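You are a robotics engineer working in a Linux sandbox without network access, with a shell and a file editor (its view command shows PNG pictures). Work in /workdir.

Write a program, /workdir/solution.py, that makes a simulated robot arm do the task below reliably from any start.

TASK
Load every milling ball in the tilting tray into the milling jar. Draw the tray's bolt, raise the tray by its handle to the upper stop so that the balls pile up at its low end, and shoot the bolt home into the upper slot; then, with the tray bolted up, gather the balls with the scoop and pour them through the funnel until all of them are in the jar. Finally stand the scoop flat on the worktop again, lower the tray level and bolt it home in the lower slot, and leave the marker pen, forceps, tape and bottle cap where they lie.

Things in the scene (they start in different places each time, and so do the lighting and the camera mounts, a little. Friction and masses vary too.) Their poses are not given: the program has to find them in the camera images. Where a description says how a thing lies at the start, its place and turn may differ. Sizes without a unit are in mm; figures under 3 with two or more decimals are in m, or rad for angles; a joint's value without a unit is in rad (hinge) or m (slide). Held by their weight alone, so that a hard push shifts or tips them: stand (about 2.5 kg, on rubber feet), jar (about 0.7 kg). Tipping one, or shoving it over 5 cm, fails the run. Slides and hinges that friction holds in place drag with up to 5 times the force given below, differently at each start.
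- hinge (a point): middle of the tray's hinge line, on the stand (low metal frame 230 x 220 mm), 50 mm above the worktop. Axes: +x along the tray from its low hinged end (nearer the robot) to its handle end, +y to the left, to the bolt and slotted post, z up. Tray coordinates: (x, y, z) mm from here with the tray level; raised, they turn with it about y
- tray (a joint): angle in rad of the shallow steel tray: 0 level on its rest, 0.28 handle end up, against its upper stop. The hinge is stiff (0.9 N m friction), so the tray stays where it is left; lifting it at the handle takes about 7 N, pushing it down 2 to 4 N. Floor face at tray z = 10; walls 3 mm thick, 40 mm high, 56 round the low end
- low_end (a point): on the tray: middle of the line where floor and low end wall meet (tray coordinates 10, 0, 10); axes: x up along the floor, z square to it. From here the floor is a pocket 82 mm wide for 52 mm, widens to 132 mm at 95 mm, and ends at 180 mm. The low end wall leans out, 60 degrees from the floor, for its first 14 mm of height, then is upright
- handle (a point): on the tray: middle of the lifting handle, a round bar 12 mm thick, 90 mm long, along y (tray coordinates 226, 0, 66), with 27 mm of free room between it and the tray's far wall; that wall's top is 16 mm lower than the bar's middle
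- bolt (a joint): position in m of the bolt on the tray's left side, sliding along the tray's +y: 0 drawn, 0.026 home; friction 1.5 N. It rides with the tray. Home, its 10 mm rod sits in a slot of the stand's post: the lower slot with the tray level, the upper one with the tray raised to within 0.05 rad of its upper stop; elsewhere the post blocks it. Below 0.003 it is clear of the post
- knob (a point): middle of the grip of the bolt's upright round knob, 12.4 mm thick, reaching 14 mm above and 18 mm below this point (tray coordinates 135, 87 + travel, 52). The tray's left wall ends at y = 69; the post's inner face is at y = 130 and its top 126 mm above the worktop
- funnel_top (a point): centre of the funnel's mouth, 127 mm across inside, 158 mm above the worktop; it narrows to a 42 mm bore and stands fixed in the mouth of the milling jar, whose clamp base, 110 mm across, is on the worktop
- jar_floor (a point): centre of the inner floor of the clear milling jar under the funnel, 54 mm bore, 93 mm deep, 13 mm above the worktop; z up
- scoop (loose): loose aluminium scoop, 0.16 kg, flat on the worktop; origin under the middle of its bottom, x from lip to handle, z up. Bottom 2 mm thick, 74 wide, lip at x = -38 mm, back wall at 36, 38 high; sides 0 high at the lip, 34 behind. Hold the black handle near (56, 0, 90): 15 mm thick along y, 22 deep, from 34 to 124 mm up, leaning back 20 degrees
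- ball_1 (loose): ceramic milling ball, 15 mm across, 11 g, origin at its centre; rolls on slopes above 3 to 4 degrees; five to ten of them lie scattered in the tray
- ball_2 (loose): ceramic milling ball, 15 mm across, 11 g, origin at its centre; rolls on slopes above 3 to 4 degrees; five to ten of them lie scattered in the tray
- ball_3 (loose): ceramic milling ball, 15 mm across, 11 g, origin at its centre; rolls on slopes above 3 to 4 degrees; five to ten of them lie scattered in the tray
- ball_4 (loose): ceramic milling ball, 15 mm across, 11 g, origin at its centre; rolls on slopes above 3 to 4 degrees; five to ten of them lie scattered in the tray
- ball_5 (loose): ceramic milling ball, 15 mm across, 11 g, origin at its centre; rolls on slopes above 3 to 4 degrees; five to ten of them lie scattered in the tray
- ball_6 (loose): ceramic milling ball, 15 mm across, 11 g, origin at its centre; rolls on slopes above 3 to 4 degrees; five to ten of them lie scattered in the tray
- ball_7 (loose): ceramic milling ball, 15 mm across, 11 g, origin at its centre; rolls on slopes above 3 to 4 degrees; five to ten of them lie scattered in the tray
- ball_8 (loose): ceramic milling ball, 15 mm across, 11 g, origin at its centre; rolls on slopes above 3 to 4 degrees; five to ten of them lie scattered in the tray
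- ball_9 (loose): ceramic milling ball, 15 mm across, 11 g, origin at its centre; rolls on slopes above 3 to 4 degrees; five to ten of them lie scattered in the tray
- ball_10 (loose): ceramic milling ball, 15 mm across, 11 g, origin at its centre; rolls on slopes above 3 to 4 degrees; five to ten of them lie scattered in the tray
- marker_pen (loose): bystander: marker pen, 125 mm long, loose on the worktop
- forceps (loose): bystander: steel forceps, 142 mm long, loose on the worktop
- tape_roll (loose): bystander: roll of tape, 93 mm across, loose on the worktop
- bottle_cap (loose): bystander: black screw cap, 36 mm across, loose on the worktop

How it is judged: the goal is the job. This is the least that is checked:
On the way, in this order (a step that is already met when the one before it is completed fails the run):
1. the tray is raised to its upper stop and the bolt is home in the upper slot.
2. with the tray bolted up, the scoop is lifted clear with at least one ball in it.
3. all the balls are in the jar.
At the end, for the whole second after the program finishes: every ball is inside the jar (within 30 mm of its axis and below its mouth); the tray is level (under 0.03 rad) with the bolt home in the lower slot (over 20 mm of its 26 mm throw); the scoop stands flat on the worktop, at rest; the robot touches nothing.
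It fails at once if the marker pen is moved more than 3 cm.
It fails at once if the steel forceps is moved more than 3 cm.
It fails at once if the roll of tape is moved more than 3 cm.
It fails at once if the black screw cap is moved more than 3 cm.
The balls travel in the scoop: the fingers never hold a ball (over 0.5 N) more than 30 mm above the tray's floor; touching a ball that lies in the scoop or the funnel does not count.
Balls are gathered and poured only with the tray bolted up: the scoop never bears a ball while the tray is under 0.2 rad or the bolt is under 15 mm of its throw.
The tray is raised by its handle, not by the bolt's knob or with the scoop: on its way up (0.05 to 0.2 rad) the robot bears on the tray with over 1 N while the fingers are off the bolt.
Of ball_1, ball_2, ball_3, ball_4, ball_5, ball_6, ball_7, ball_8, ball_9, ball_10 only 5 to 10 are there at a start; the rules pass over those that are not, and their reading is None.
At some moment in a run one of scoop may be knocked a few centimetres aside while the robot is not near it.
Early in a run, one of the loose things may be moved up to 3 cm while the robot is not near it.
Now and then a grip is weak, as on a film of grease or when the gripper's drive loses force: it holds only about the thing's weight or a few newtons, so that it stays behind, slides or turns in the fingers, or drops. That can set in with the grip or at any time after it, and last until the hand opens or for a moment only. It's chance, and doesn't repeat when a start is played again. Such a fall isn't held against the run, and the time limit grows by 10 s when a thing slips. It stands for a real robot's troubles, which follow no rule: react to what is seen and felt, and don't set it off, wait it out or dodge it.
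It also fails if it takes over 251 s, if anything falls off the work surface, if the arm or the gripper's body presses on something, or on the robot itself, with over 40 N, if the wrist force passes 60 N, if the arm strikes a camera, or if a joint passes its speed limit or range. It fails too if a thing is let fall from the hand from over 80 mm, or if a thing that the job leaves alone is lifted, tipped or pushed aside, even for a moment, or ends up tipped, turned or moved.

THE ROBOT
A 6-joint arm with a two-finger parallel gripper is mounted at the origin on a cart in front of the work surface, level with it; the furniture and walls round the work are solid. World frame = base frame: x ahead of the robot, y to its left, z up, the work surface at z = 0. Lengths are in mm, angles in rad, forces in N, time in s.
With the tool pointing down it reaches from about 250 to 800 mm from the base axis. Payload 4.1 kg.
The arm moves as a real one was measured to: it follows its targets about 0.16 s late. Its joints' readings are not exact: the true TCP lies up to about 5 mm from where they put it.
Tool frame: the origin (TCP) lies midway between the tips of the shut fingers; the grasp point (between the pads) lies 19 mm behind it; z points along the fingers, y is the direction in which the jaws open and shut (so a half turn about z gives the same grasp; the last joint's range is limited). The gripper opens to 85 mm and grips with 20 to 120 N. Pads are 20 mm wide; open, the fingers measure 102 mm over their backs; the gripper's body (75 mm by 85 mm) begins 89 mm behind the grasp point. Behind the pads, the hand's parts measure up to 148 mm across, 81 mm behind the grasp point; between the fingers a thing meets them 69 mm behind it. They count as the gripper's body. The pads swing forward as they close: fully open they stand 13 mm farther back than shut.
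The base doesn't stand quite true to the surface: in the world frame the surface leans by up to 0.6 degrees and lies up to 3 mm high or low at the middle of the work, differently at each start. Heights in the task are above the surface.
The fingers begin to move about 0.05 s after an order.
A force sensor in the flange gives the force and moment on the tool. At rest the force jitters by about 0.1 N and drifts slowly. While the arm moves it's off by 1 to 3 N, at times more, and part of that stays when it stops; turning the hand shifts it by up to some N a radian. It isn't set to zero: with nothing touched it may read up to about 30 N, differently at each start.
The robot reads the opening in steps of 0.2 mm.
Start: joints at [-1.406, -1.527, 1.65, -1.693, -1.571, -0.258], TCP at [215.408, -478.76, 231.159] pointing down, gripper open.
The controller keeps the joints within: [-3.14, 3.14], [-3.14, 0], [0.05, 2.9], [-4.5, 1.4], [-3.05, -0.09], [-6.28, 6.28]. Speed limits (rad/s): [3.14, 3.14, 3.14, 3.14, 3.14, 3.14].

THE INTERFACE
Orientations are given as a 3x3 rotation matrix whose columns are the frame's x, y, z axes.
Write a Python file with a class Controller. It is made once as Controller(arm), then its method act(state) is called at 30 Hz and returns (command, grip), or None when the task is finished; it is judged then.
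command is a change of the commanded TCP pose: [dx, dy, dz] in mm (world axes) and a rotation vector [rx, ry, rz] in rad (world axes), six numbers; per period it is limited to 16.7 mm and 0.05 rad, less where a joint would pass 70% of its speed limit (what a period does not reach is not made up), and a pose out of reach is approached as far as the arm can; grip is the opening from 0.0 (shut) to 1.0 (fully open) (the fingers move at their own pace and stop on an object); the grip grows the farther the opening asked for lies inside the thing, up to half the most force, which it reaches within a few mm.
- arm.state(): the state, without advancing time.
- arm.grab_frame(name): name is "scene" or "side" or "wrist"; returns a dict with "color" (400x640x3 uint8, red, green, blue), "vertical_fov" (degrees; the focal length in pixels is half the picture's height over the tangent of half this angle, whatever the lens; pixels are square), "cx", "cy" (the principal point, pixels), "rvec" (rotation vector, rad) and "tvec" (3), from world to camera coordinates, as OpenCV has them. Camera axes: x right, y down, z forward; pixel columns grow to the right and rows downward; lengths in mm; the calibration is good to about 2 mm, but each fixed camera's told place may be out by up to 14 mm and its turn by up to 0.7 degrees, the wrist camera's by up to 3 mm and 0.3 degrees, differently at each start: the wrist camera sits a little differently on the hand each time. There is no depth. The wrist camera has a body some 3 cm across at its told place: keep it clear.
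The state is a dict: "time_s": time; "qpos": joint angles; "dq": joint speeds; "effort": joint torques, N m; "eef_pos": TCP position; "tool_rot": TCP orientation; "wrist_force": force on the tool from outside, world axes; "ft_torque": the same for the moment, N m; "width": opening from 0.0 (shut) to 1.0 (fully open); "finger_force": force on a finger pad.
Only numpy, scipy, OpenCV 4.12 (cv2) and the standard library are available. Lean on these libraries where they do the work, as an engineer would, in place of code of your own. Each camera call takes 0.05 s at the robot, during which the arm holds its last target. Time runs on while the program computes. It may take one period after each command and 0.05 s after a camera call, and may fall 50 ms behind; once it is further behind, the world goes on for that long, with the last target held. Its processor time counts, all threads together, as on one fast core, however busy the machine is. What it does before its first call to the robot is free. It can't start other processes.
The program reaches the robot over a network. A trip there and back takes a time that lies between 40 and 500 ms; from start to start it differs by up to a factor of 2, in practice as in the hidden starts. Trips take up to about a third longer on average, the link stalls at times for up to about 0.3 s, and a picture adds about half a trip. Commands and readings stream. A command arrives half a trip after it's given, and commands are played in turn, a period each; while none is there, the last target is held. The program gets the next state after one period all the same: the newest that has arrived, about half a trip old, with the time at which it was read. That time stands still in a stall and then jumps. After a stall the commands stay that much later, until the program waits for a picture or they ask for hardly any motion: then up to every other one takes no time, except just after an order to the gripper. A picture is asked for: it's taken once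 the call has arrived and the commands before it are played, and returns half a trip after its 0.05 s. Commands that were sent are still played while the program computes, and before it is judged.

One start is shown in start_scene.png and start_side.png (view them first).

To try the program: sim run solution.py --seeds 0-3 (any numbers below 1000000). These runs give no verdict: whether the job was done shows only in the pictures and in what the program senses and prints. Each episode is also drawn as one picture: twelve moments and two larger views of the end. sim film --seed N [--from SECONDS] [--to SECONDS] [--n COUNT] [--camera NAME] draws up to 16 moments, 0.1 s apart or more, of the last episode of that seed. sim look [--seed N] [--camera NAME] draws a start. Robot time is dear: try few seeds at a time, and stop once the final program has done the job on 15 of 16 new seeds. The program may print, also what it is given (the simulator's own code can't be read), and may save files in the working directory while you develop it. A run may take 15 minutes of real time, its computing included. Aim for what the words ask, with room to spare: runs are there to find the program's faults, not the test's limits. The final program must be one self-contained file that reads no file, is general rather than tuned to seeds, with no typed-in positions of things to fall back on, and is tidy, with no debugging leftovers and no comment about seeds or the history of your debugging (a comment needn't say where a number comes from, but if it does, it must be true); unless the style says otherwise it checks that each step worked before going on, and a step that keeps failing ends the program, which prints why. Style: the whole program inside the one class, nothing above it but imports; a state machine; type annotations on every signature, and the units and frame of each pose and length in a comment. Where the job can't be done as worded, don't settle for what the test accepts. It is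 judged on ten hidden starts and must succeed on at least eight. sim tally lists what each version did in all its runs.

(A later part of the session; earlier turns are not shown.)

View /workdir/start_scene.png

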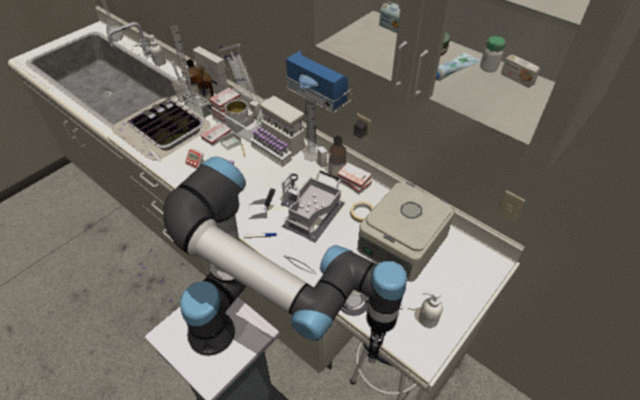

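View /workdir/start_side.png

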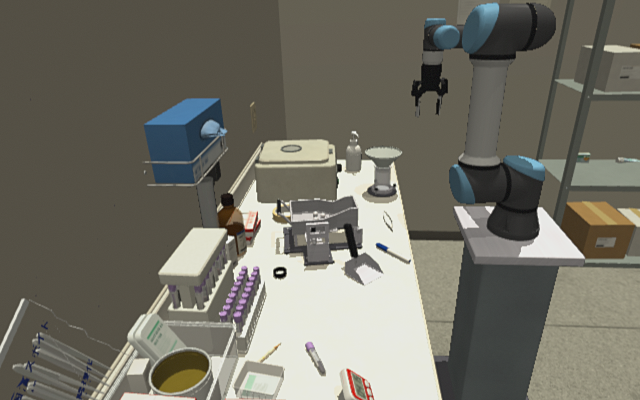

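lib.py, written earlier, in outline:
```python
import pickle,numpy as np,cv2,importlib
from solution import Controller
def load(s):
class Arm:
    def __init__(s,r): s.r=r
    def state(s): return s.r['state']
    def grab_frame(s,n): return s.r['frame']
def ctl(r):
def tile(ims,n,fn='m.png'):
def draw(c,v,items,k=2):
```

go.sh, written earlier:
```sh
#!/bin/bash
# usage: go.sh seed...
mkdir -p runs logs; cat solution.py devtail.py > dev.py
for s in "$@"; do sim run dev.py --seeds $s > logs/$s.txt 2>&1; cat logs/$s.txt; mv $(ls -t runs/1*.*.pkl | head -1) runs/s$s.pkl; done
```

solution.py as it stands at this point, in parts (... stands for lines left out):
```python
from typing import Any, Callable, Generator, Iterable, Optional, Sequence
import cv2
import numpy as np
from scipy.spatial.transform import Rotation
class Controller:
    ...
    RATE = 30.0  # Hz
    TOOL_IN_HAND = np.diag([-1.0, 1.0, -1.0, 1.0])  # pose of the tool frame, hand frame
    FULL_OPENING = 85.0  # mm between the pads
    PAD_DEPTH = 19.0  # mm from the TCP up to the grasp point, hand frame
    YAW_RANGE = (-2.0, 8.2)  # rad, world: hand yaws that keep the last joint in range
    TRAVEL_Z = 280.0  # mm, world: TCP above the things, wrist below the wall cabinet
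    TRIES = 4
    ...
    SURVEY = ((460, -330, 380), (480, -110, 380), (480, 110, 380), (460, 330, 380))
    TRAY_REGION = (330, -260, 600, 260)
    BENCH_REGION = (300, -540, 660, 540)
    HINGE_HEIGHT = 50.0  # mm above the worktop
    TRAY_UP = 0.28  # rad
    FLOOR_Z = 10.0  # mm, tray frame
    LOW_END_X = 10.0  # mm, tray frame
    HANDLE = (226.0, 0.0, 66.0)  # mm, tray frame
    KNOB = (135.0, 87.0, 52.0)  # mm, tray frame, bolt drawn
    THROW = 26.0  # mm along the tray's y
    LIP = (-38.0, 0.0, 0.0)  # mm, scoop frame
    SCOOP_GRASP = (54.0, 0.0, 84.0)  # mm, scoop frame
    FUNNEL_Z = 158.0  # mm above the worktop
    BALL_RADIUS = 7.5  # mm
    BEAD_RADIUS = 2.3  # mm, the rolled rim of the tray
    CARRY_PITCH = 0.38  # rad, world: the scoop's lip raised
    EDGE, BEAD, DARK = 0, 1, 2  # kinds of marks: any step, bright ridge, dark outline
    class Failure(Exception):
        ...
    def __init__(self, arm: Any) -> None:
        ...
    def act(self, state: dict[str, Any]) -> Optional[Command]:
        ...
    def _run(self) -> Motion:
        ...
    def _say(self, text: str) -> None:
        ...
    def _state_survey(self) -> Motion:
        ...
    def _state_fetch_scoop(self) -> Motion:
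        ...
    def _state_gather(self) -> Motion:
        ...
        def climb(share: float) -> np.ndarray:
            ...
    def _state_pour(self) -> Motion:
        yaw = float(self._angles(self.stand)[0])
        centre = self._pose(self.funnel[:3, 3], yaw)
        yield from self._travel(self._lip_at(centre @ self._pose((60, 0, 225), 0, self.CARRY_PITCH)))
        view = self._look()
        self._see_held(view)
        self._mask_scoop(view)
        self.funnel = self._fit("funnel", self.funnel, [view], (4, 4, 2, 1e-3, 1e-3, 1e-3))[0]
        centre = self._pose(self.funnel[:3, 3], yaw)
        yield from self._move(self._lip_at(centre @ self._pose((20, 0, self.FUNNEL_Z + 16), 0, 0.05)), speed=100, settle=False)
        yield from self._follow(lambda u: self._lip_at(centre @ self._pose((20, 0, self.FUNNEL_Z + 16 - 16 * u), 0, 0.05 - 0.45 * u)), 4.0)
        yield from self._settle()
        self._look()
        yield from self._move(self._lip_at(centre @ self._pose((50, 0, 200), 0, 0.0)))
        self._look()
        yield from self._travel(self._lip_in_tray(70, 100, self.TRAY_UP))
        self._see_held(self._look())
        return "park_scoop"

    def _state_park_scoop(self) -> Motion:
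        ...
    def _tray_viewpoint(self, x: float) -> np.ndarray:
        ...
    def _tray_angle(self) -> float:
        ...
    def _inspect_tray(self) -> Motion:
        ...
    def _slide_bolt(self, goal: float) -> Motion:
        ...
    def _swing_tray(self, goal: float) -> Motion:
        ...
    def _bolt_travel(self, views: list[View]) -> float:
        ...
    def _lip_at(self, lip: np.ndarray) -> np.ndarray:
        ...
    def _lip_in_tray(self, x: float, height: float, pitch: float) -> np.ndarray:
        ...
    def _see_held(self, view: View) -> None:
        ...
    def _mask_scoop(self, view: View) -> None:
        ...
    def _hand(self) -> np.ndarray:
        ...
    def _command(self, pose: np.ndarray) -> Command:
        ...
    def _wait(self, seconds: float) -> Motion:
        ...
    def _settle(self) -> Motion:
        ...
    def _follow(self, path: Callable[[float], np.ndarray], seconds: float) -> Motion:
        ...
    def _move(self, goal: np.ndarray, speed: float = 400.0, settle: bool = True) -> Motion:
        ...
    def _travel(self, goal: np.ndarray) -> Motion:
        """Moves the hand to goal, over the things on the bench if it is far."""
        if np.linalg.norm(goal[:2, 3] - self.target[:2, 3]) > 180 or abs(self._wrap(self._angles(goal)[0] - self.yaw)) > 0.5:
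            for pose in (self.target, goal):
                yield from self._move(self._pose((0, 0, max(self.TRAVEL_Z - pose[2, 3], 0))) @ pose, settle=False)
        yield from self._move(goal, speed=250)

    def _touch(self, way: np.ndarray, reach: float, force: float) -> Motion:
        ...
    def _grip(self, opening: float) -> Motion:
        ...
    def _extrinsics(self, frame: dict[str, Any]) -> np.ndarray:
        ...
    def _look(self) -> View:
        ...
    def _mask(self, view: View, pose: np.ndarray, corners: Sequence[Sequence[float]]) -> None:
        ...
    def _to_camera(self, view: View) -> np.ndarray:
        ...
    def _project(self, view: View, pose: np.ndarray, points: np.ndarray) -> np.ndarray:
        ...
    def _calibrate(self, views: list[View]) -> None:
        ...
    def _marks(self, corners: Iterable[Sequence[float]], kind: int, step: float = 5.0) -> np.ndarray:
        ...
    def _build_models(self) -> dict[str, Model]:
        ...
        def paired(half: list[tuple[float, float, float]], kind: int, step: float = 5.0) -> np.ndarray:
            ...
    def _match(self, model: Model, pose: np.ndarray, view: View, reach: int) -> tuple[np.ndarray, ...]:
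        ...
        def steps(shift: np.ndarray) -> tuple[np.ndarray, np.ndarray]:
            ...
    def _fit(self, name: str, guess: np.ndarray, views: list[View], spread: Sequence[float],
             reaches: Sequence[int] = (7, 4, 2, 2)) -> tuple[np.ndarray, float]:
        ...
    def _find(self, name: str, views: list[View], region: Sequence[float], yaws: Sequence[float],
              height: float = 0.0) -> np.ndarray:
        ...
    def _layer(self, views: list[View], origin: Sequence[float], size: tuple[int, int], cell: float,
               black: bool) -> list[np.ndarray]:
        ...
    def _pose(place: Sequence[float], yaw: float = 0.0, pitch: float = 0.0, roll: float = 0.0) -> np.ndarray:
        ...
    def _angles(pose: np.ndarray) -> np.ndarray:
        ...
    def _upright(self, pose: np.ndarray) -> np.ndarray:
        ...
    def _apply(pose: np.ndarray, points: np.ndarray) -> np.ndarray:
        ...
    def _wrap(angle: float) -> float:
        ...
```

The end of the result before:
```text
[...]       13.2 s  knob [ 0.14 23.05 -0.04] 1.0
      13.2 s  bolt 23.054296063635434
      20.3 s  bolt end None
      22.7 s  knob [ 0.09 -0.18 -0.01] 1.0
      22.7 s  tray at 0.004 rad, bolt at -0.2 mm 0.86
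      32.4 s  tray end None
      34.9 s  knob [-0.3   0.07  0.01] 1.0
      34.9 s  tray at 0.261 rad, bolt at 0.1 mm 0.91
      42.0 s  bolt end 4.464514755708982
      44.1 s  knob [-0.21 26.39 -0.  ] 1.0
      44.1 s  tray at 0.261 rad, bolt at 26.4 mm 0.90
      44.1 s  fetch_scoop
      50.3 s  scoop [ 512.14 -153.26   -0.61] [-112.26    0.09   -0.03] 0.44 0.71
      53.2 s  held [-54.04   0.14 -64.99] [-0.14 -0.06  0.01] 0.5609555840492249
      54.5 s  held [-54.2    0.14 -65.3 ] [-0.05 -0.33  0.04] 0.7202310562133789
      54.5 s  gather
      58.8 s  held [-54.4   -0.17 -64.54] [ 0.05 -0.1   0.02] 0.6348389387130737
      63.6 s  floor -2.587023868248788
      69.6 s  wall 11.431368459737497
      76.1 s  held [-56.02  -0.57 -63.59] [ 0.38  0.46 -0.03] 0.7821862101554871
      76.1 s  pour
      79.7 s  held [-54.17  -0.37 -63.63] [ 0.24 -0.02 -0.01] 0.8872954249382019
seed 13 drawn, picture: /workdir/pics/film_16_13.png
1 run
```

```bash
cd /workdir; python3 -c "
from lib import *
o=load(13);plot(o,13,81,'m2.png')
ims=[]
for r in o['view'][6:]:
    c,v=ctl(r);ims.append(v['colour'][:,80:560,::-1].astype('uint8'))
tile(ims,4)"
```

View /workdir/m.png

View /workdir/m2.png

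View /workdir/pics/film_16_13.png

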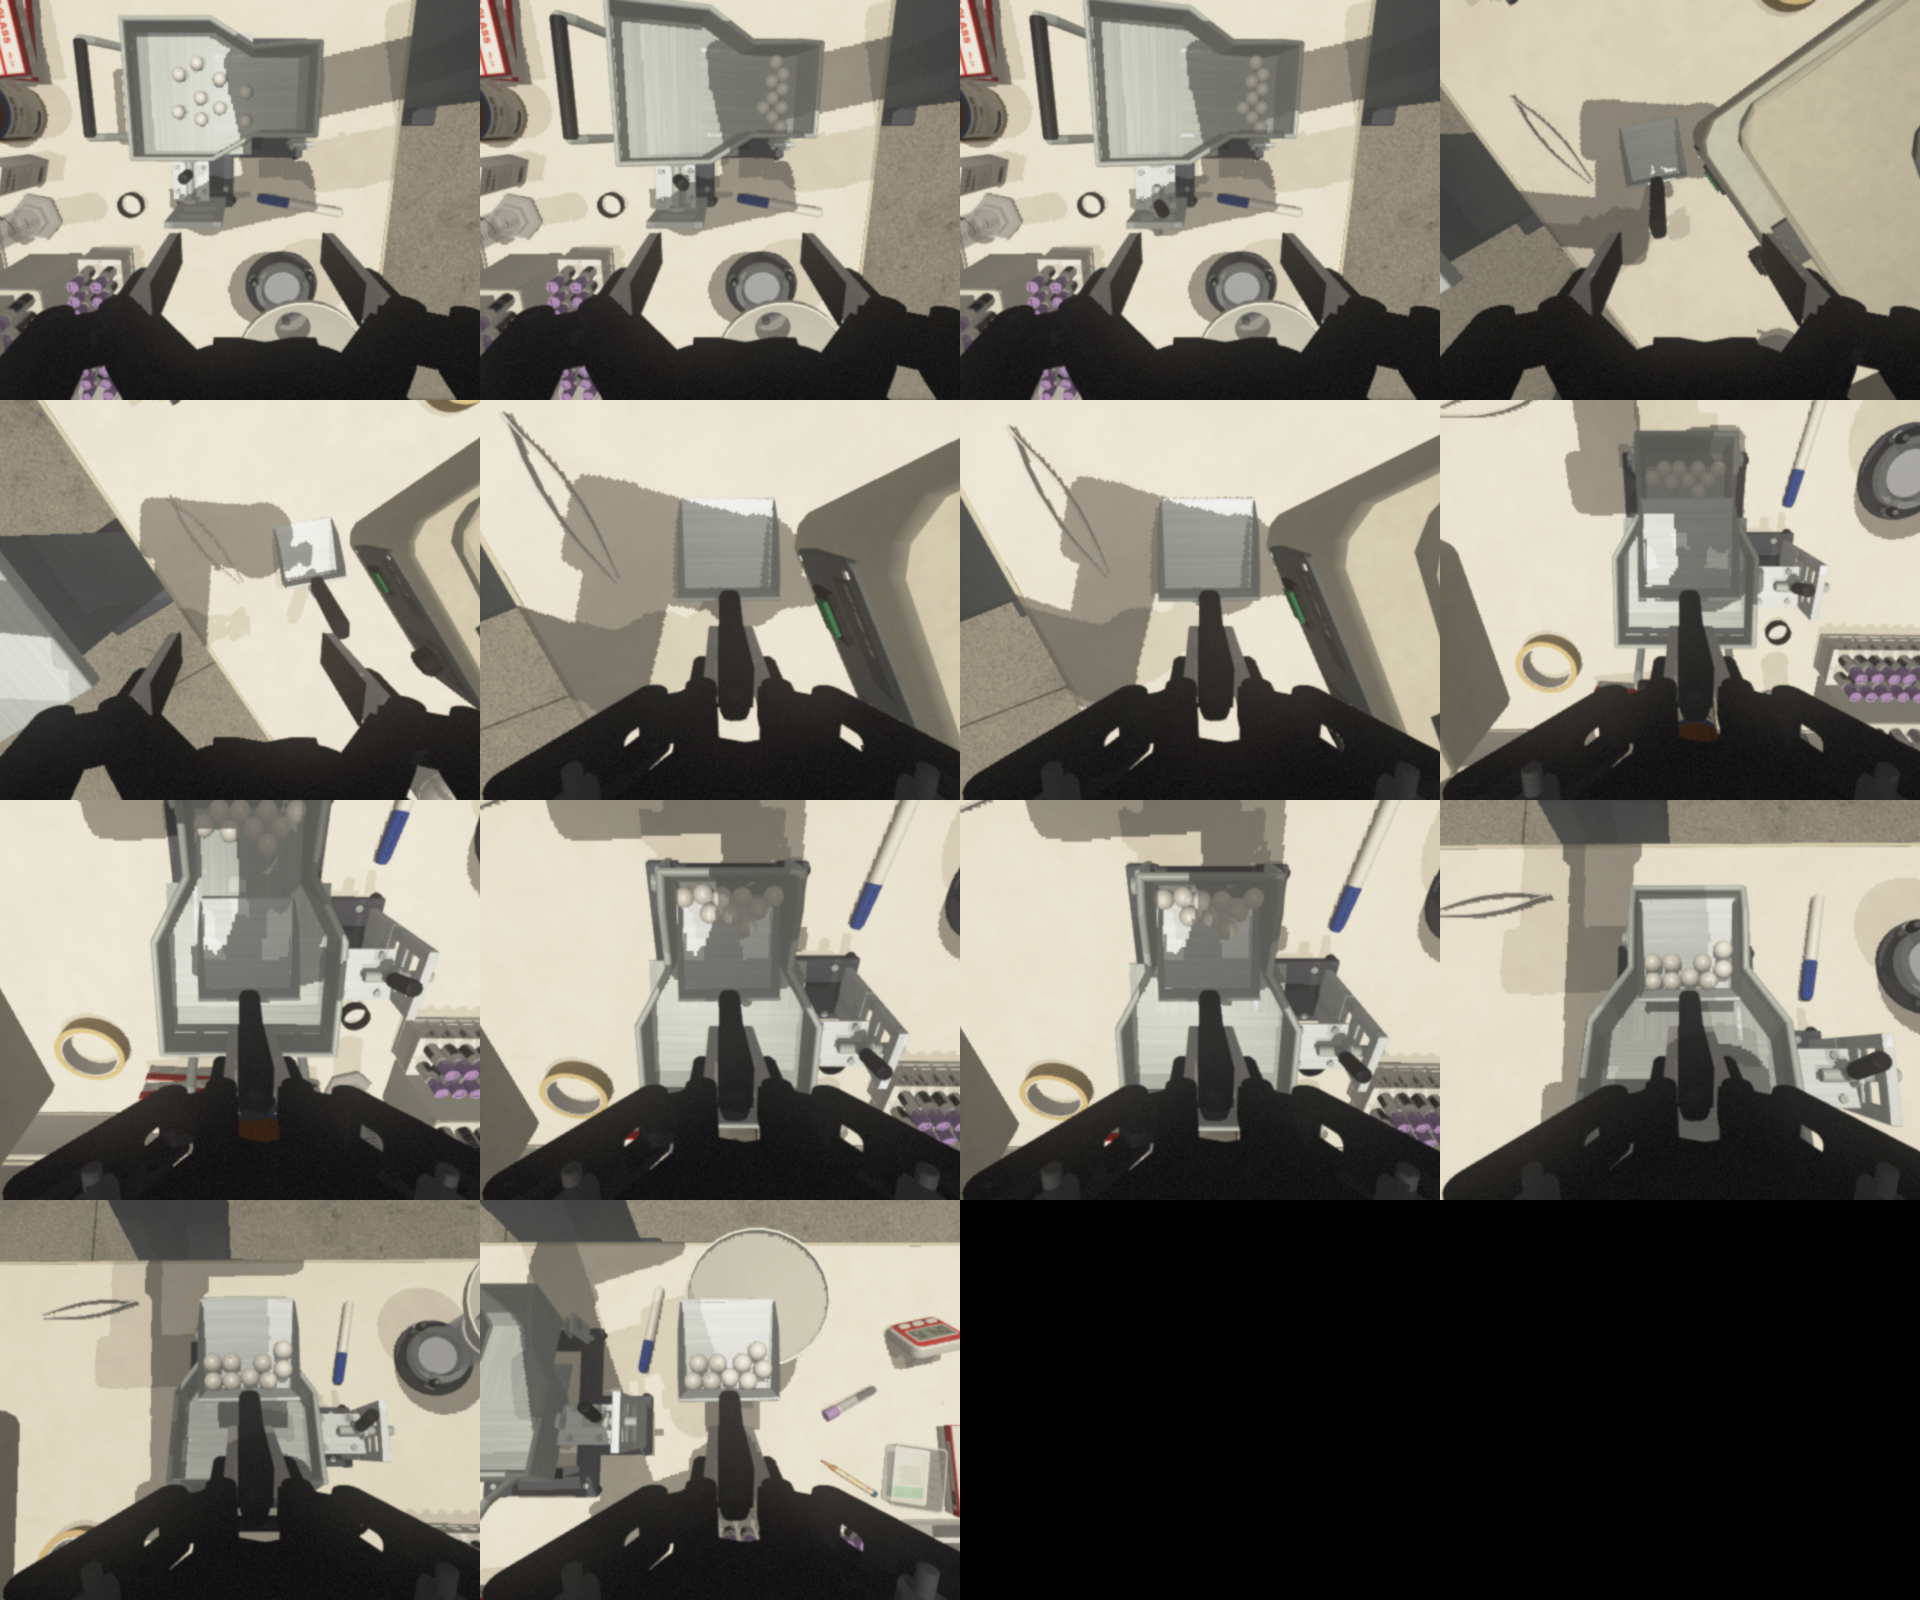

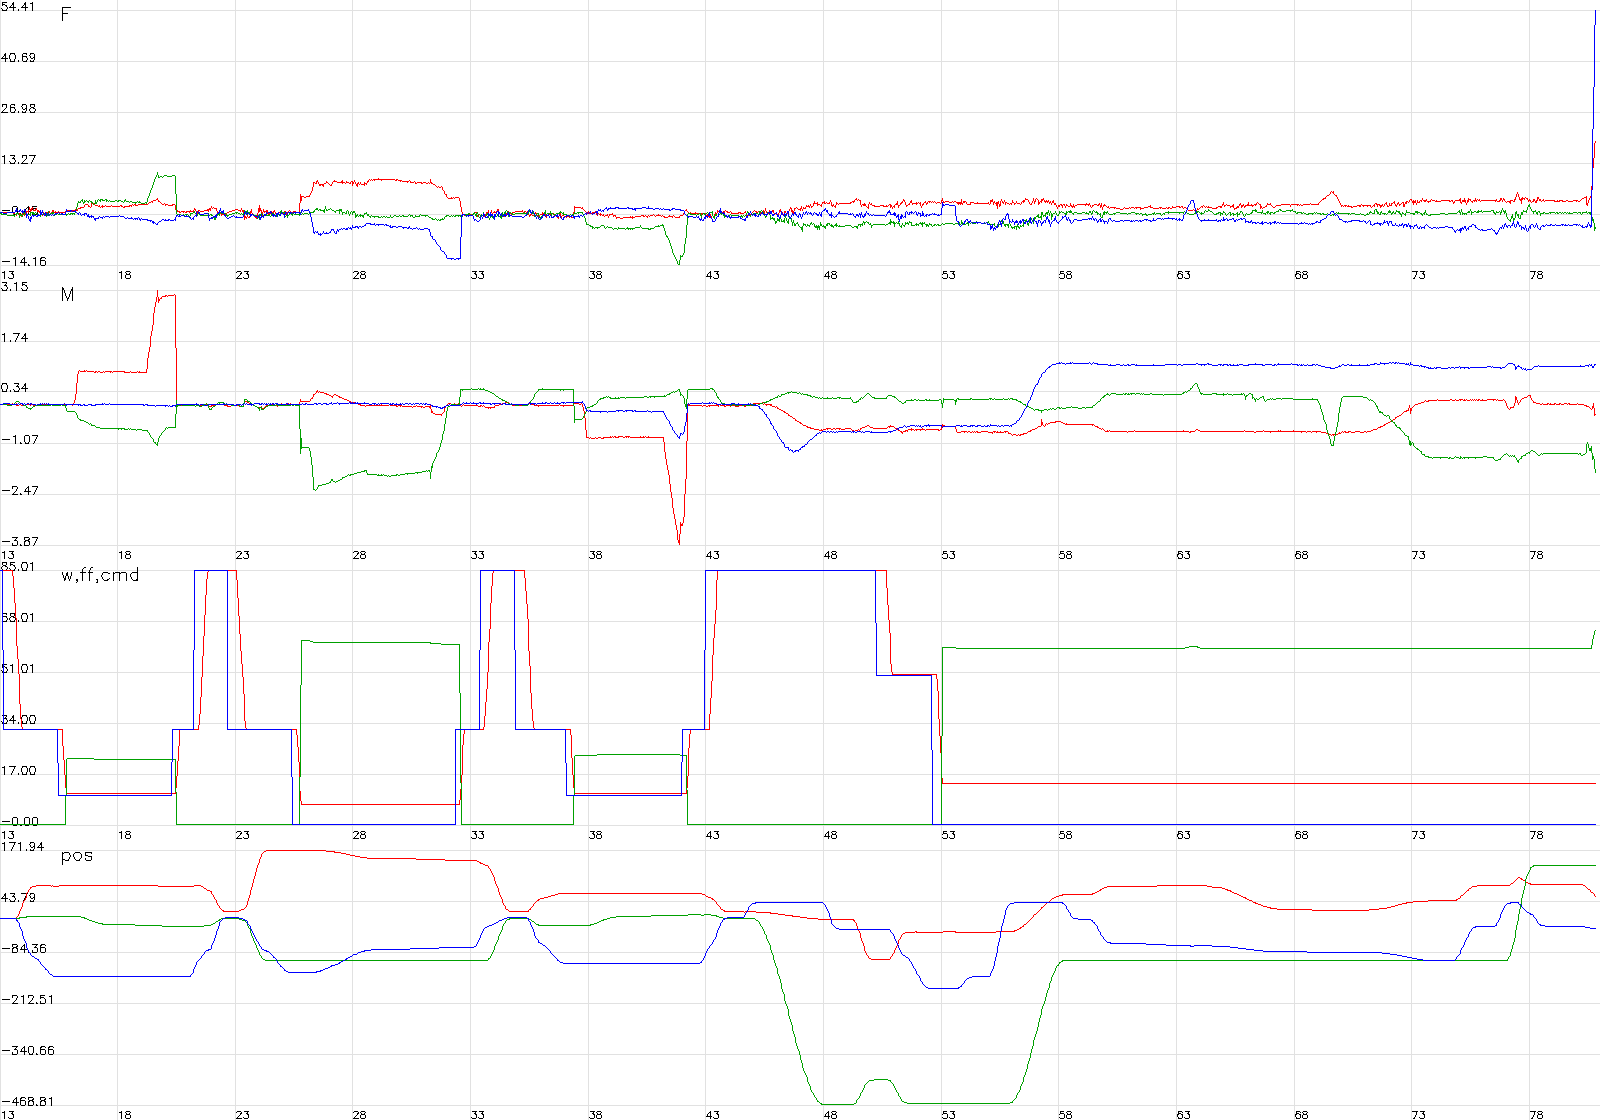

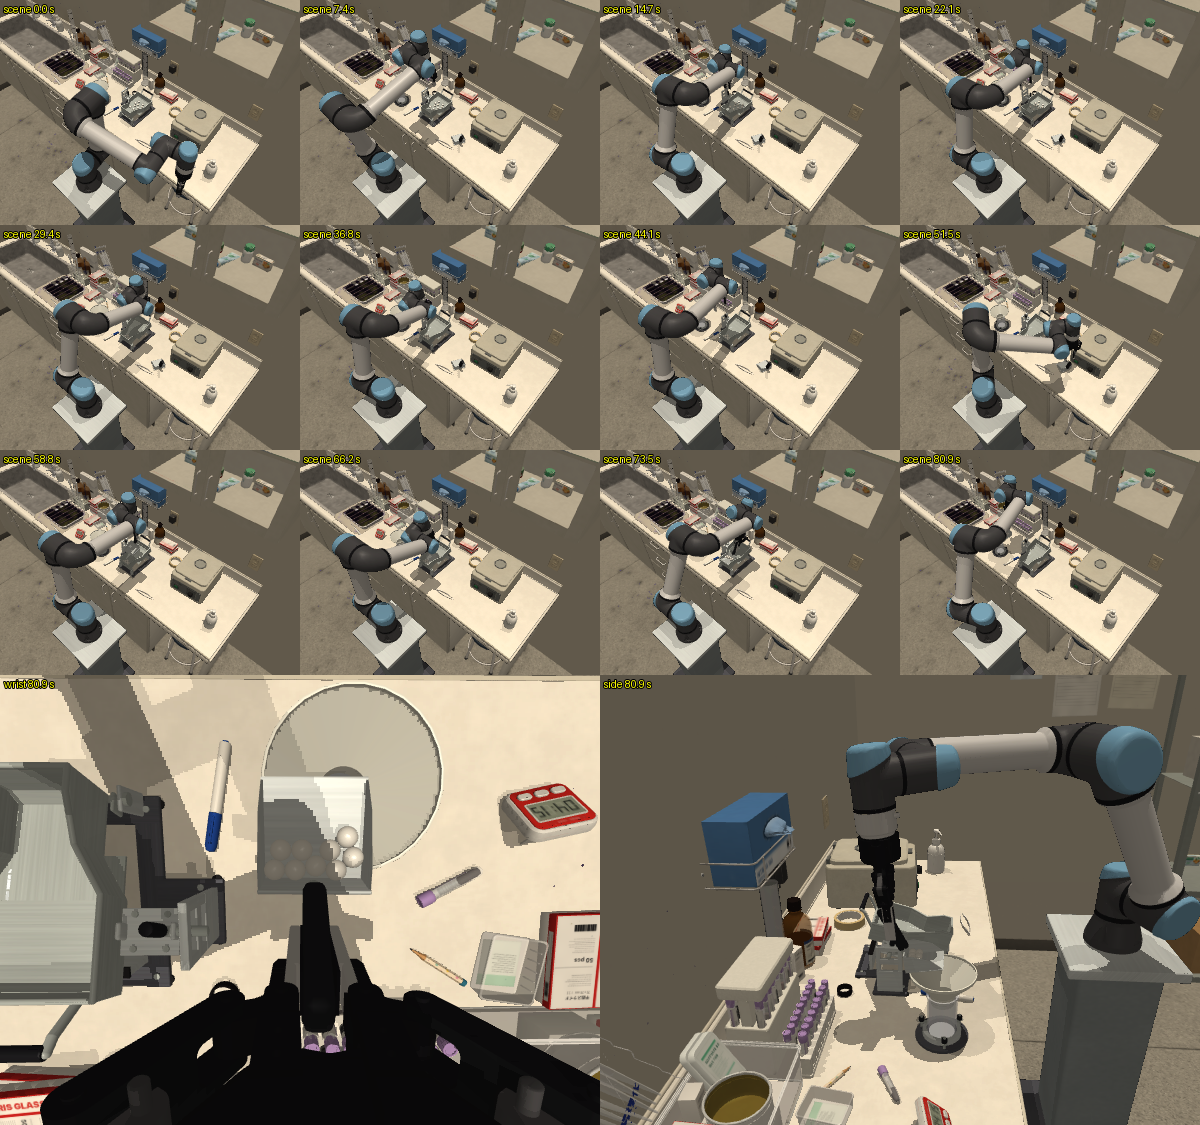

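```bash
cd /workdir; cat > t4.py <<'E'
from lib import *
import sys
o=load(sys.argv[1]);ims=[]
for i,r in enumerate(o['view']):
    if i<4: continue
    c,v=ctl(r);st=o['view'][7]['stand']
    if r['state']['width']<.3: c._mask_scoop(v)
    fits=[c._fit('tray',st@c._pose((0,0,0),0,-a),[v],(5,5,5,.01,.05,.02)) for a in (0,.25,.28)]
    T,q=max(fits,key=lambda f:f[1]);D=np.linalg.inv(st)@T
    print(i,round(r['state']['time_s'],1),D[:3,3],np.round(c._angles(D),3).tolist(),round(q,2))
    if i in eval(sys.argv[2]): ims.append(draw(c,v,[('tray',T),('scoop',v['hand']@c.held)],3)[:900,500:1400])
tile(ims,2)
E
python3 t4.py 13 "(6,7,13,16)"; python3 -c "
from lib import *
o=load(13);plot(o,24,44,'m2.png')"
```

View /workdir/m.png

```text
4 11.6 [-0.28 -0.18 -0.19] [-0.0, 0.004, -0.003] 0.9
5 13.2 [-0.6  -0.02  5.69] [-0.001, 0.041, -0.002] 0.93
6 22.7 [-0.99 -0.81  2.93] [-0.002, 0.018, -0.001] 0.87
7 34.9 [-3.84 -0.7   0.9 ] [-0.003, -0.252, 0.0] 0.95
8 44.1 [-3.79 -0.39  0.96] [-0.003, -0.25, 0.001] 0.92
9 48.8 [0. 0. 0.] [-0.0, 0.0, -0.0] 0.0
10 50.3 [0. 0. 0.] [-0.0, 0.0, -0.0] 0.0
11 53.2 [0. 0. 0.] [-0.0, 0.0, -0.0] 0.0
12 54.5 [0. 0. 0.] [-0.0, 0.0, -0.0] 0.0
13 58.8 [-0.42 -0.91  2.15] [-0.005, -0.274, 0.002] 0.85
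14 60.5 [-2.67 -0.04  5.86] [-0.012, -0.241, 0.004] 0.9
15 67.5 [-2.05 -1.45  3.79] [-0.005, -0.254, -0.0] 0.53
16 70.5 [-3.99  0.71 -2.42] [0.024, -0.035, 0.001] 0.6
17 74.3 [ 0.41 -2.09  1.44] [0.003, -0.281, -0.003] 0.62
18 76.1 [-1.73 -1.29  0.45] [-0.004, -0.263, 0.001] 0.97
19 79.7 [-4.8  -4.36 -3.19] [-0.001, -0.253, 0.001] 0.73
```

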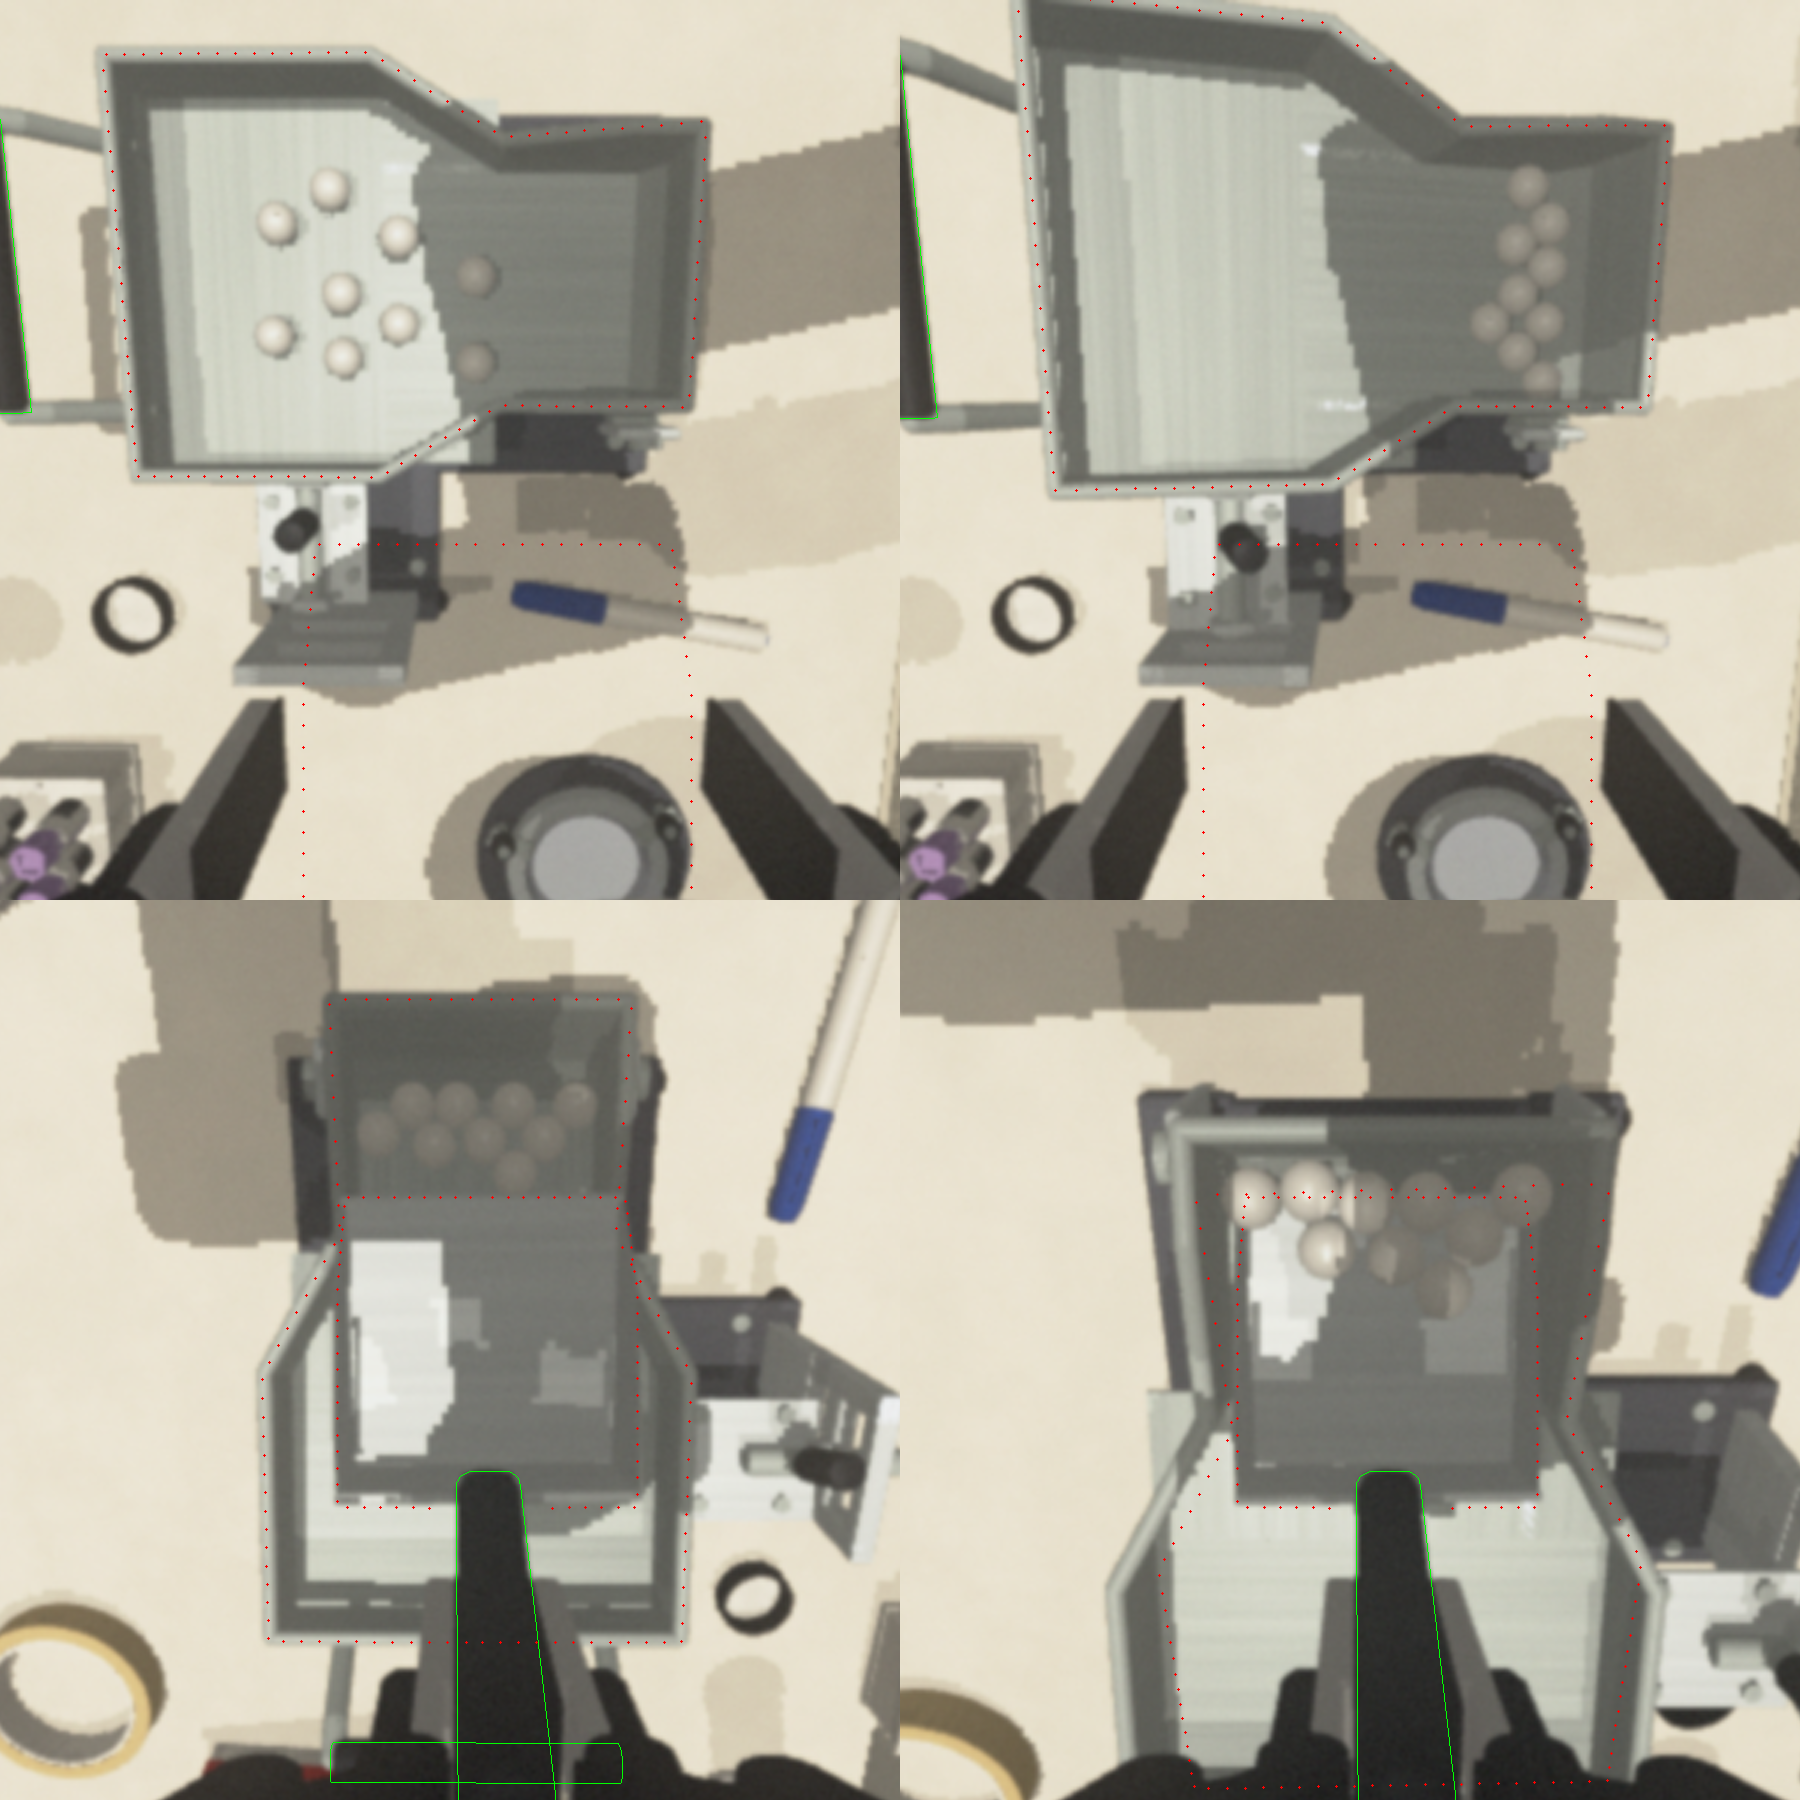

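```bash
cd /workdir; python3 - <<'E'
s=open('solution.py').read()
s=s.replace("""        yaw = float(self._angles(self.stand)[0])
""","""        x, y = self.stand[:2, 3] - self.funnel[:2, 3]
        yaw = float(np.arctan2(y, x))
""")
s=s.replace("""        yield from self._move(goal, speed=250)
""","""        for _ in range(self.TRIES):
            yield from self._move(goal, speed=250)
            miss = np.linalg.inv(goal) @ self._hand()
            if np.linalg.norm(miss[:3, 3]) < 0.7 and np.abs(self._angles(miss)).max() < 0.003:
                return
            self._say("resync")
            self.target = self._hand()
        raise self.Failure("the arm does not reach the pose asked for")
""")
s=s.replace("8.0, 7.0)","8.0, 3.5)").replace("6.0, 9.0)","6.0, 4.0)")
open('solution.py','w').write(s)
E
./go.sh 13 15
```

```text
seed 13: ran (130.84 s, 0.36 s of it while the program computed)
  peaks (forces smoothed over 0.04 s; joint_speed as a share of its limit): {'wrist_N': 11.38, 'joint_speed': 0.55}
  printed:
       0.0 s  survey
       8.8 s  mount [-2.39  2.03  2.97] 0.9564247131347656
       8.8 s  tray [474.68 156.35  50.53] [-0.29  0.45  0.04] 0.50 0.81
       8.8 s  scoop [ 501.25 -111.19   -6.58] [-121.65    0.05    0.13] 0.61 0.79
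       8.8 s  funnel [487.32 426.22  -0.26] [-0.22 -0.08  0.3 ] 0.44 0.88
      13.2 s  knob [ 0.11 23.05 -0.04] 1.0
      13.2 s  bolt 23.048905707904225
      19.8 s  bolt end 3.627544658141736
      21.9 s  knob [ 0.13 -0.13 -0.  ] 1.0
      21.9 s  tray at 0.005 rad, bolt at -0.1 mm 0.89
      31.0 s  tray end 5.66828960445148
      33.5 s  knob [-0.34  0.18  0.01] 0.8125
      33.5 s  tray at 0.263 rad, bolt at 0.2 mm 0.94
      40.3 s  bolt end 4.214449305328072
      42.5 s  knob [-0.17 26.53 -0.  ] 1.0
      42.5 s  tray at 0.264 rad, bolt at 26.5 mm 0.94
      42.5 s  fetch_scoop
      48.6 s  scoop [ 512.11 -153.29   -0.48] [-112.24    0.09   -0.03] 0.44 0.72
      51.5 s  held [-54.07   0.16 -65.05] [-0.1  -0.1   0.01] 0.5800075531005859
      52.9 s  held [-54.23   0.12 -65.24] [-0.02 -0.31  0.04] 0.6862584948539734
      52.9 s  gather
      57.1 s  held [-54.37  -0.15 -64.25] [ 0.27 -0.07  0.04] 0.6613252758979797
      62.2 s  floor -3.0635147912065124
      67.4 s  wall 14.057365444891124
      73.8 s  held [-54.62  -0.11 -65.05] [ 0.05 -0.18  0.03] 0.5699474811553955
      73.8 s  pour
      77.4 s  held [-54.36  -0.22 -64.17] [ 0.19 -0.18  0.01] 0.7810819149017334
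      87.7 s  held [-54.2    0.03 -65.26] [-0.11 -0.33  0.  ] 0.5902085900306702
      87.7 s  park_scoop
      93.1 s  table 0.4503408611928279
      99.1 s  knob [-0.08 26.57 -0.  ] 1.0
      99.1 s  tray at 0.265 rad, bolt at 26.6 mm 0.96
     105.6 s  bolt end 3.264210404114815
     107.7 s  knob [-0.16  0.22  0.  ] 1.0
     107.7 s  tray at 0.265 rad, bolt at 0.2 mm 0.95
     116.7 s  tray end 6.8915714529991545
     120.2 s  knob [ 0.11 -0.14 -0.01] 0.9375
     120.2 s  tray at 0.004 rad, bolt at -0.1 mm 0.90
     127.1 s  bolt end 3.9529945334453602
     129.3 s  knob [ 0.44 25.78  0.02] 0.96875
     129.3 s  tray at 0.003 rad, bolt at 25.8 mm 0.91
seed 13 drawn, picture: /workdir/pics/film_17_13.png
1 run
seed 15: ran (138.44 s, 0.4 s of it while the program computed)
  peaks (forces smoothed over 0.04 s; joint_speed as a share of its limit): {'wrist_N': 15.26, 'joint_speed': 0.55}
  printed:
       0.0 s  survey
       9.3 s  mount [-2.7  -2.25  3.21] 0.9652602672576904
       9.3 s  tray [458.31  88.32  47.02] [-5.85  0.22  0.06] 0.53 0.83
       9.3 s  scoop [468.49 461.7   -6.61] [-146.68   -0.02   -0.23] 0.52 0.86
       9.3 s  funnel [ 448.59 -338.29   -6.69] [ 0.41 -0.11 -0.12] 0.37 0.95
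      13.9 s  knob [ 0.24 25.24 -0.03] 0.984375
      13.9 s  bolt 25.244184449258285
      21.4 s  bolt end 4.421109231487617
      23.7 s  knob [ 0.    0.37 -0.  ] 1.0
      23.7 s  tray at 0.003 rad, bolt at 0.4 mm 0.89
      32.6 s  tray end 5.374931151997272
      35.2 s  knob [-0.31  0.11  0.01] 1.0
      35.2 s  tray at 0.268 rad, bolt at 0.1 mm 0.94
      42.6 s  bolt end 4.783110277846769
      44.8 s  knob [-0.54 26.49  0.01] 1.0
      44.8 s  tray at 0.258 rad, bolt at 26.5 mm 0.92
      44.8 s  fetch_scoop
      50.8 s  scoop [394.5  447.32  -0.33] [-154.25   -0.04    0.1 ] 0.24 0.70
      53.8 s  held [-54.75  -0.02 -63.53] [-0.26  0.03  0.12] 0.6702538132667542
      55.3 s  held [-53.13   0.09 -63.66] [-0.28 -0.21  0.11] 0.7388018369674683
      55.3 s  gather
      60.4 s  held [-51.69   0.22 -64.07] [-0.41 -0.14  0.1 ] 0.7469887137413025
      65.3 s  floor -2.2043386544529175
      72.2 s  wall 8.027588395487093
      78.8 s  held [-53.72   0.   -64.75] [-0.29 -0.47  0.12] 0.7157463431358337
      78.8 s  pour
      82.5 s  held [-51.43   0.14 -62.9 ] [-0.22  0.18  0.11] 0.8624366521835327
      92.9 s  held [-50.13   0.07 -64.51] [ 0.05 -0.16  0.11] 0.5313617587089539
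      92.9 s  park_scoop
      99.7 s  table 2.304144032475918
     105.2 s  knob [-0.35 26.37  0.  ] 1.0
     105.2 s  tray at 0.261 rad, bolt at 26.4 mm 0.92
     112.3 s  bolt end 4.239442243141119
     114.5 s  knob [-0.26  0.14  0.01] 1.0
     114.5 s  tray at 0.264 rad, bolt at 0.1 mm 0.94
     123.4 s  tray end 6.118511504954621
     127.1 s  knob [ 0.4  -0.07  0.01] 0.9375
     127.1 s  tray at 0.011 rad, bolt at -0.1 mm 0.91
     134.5 s  bolt end 4.559682419648856
     136.8 s  knob [ 0.33 25.74  0.01] 0.9375
     136.8 s  tray at 0.011 rad, bolt at 25.7 mm 0.90
seed 15 drawn, picture: /workdir/pics/film_18_15.png
1 run
```

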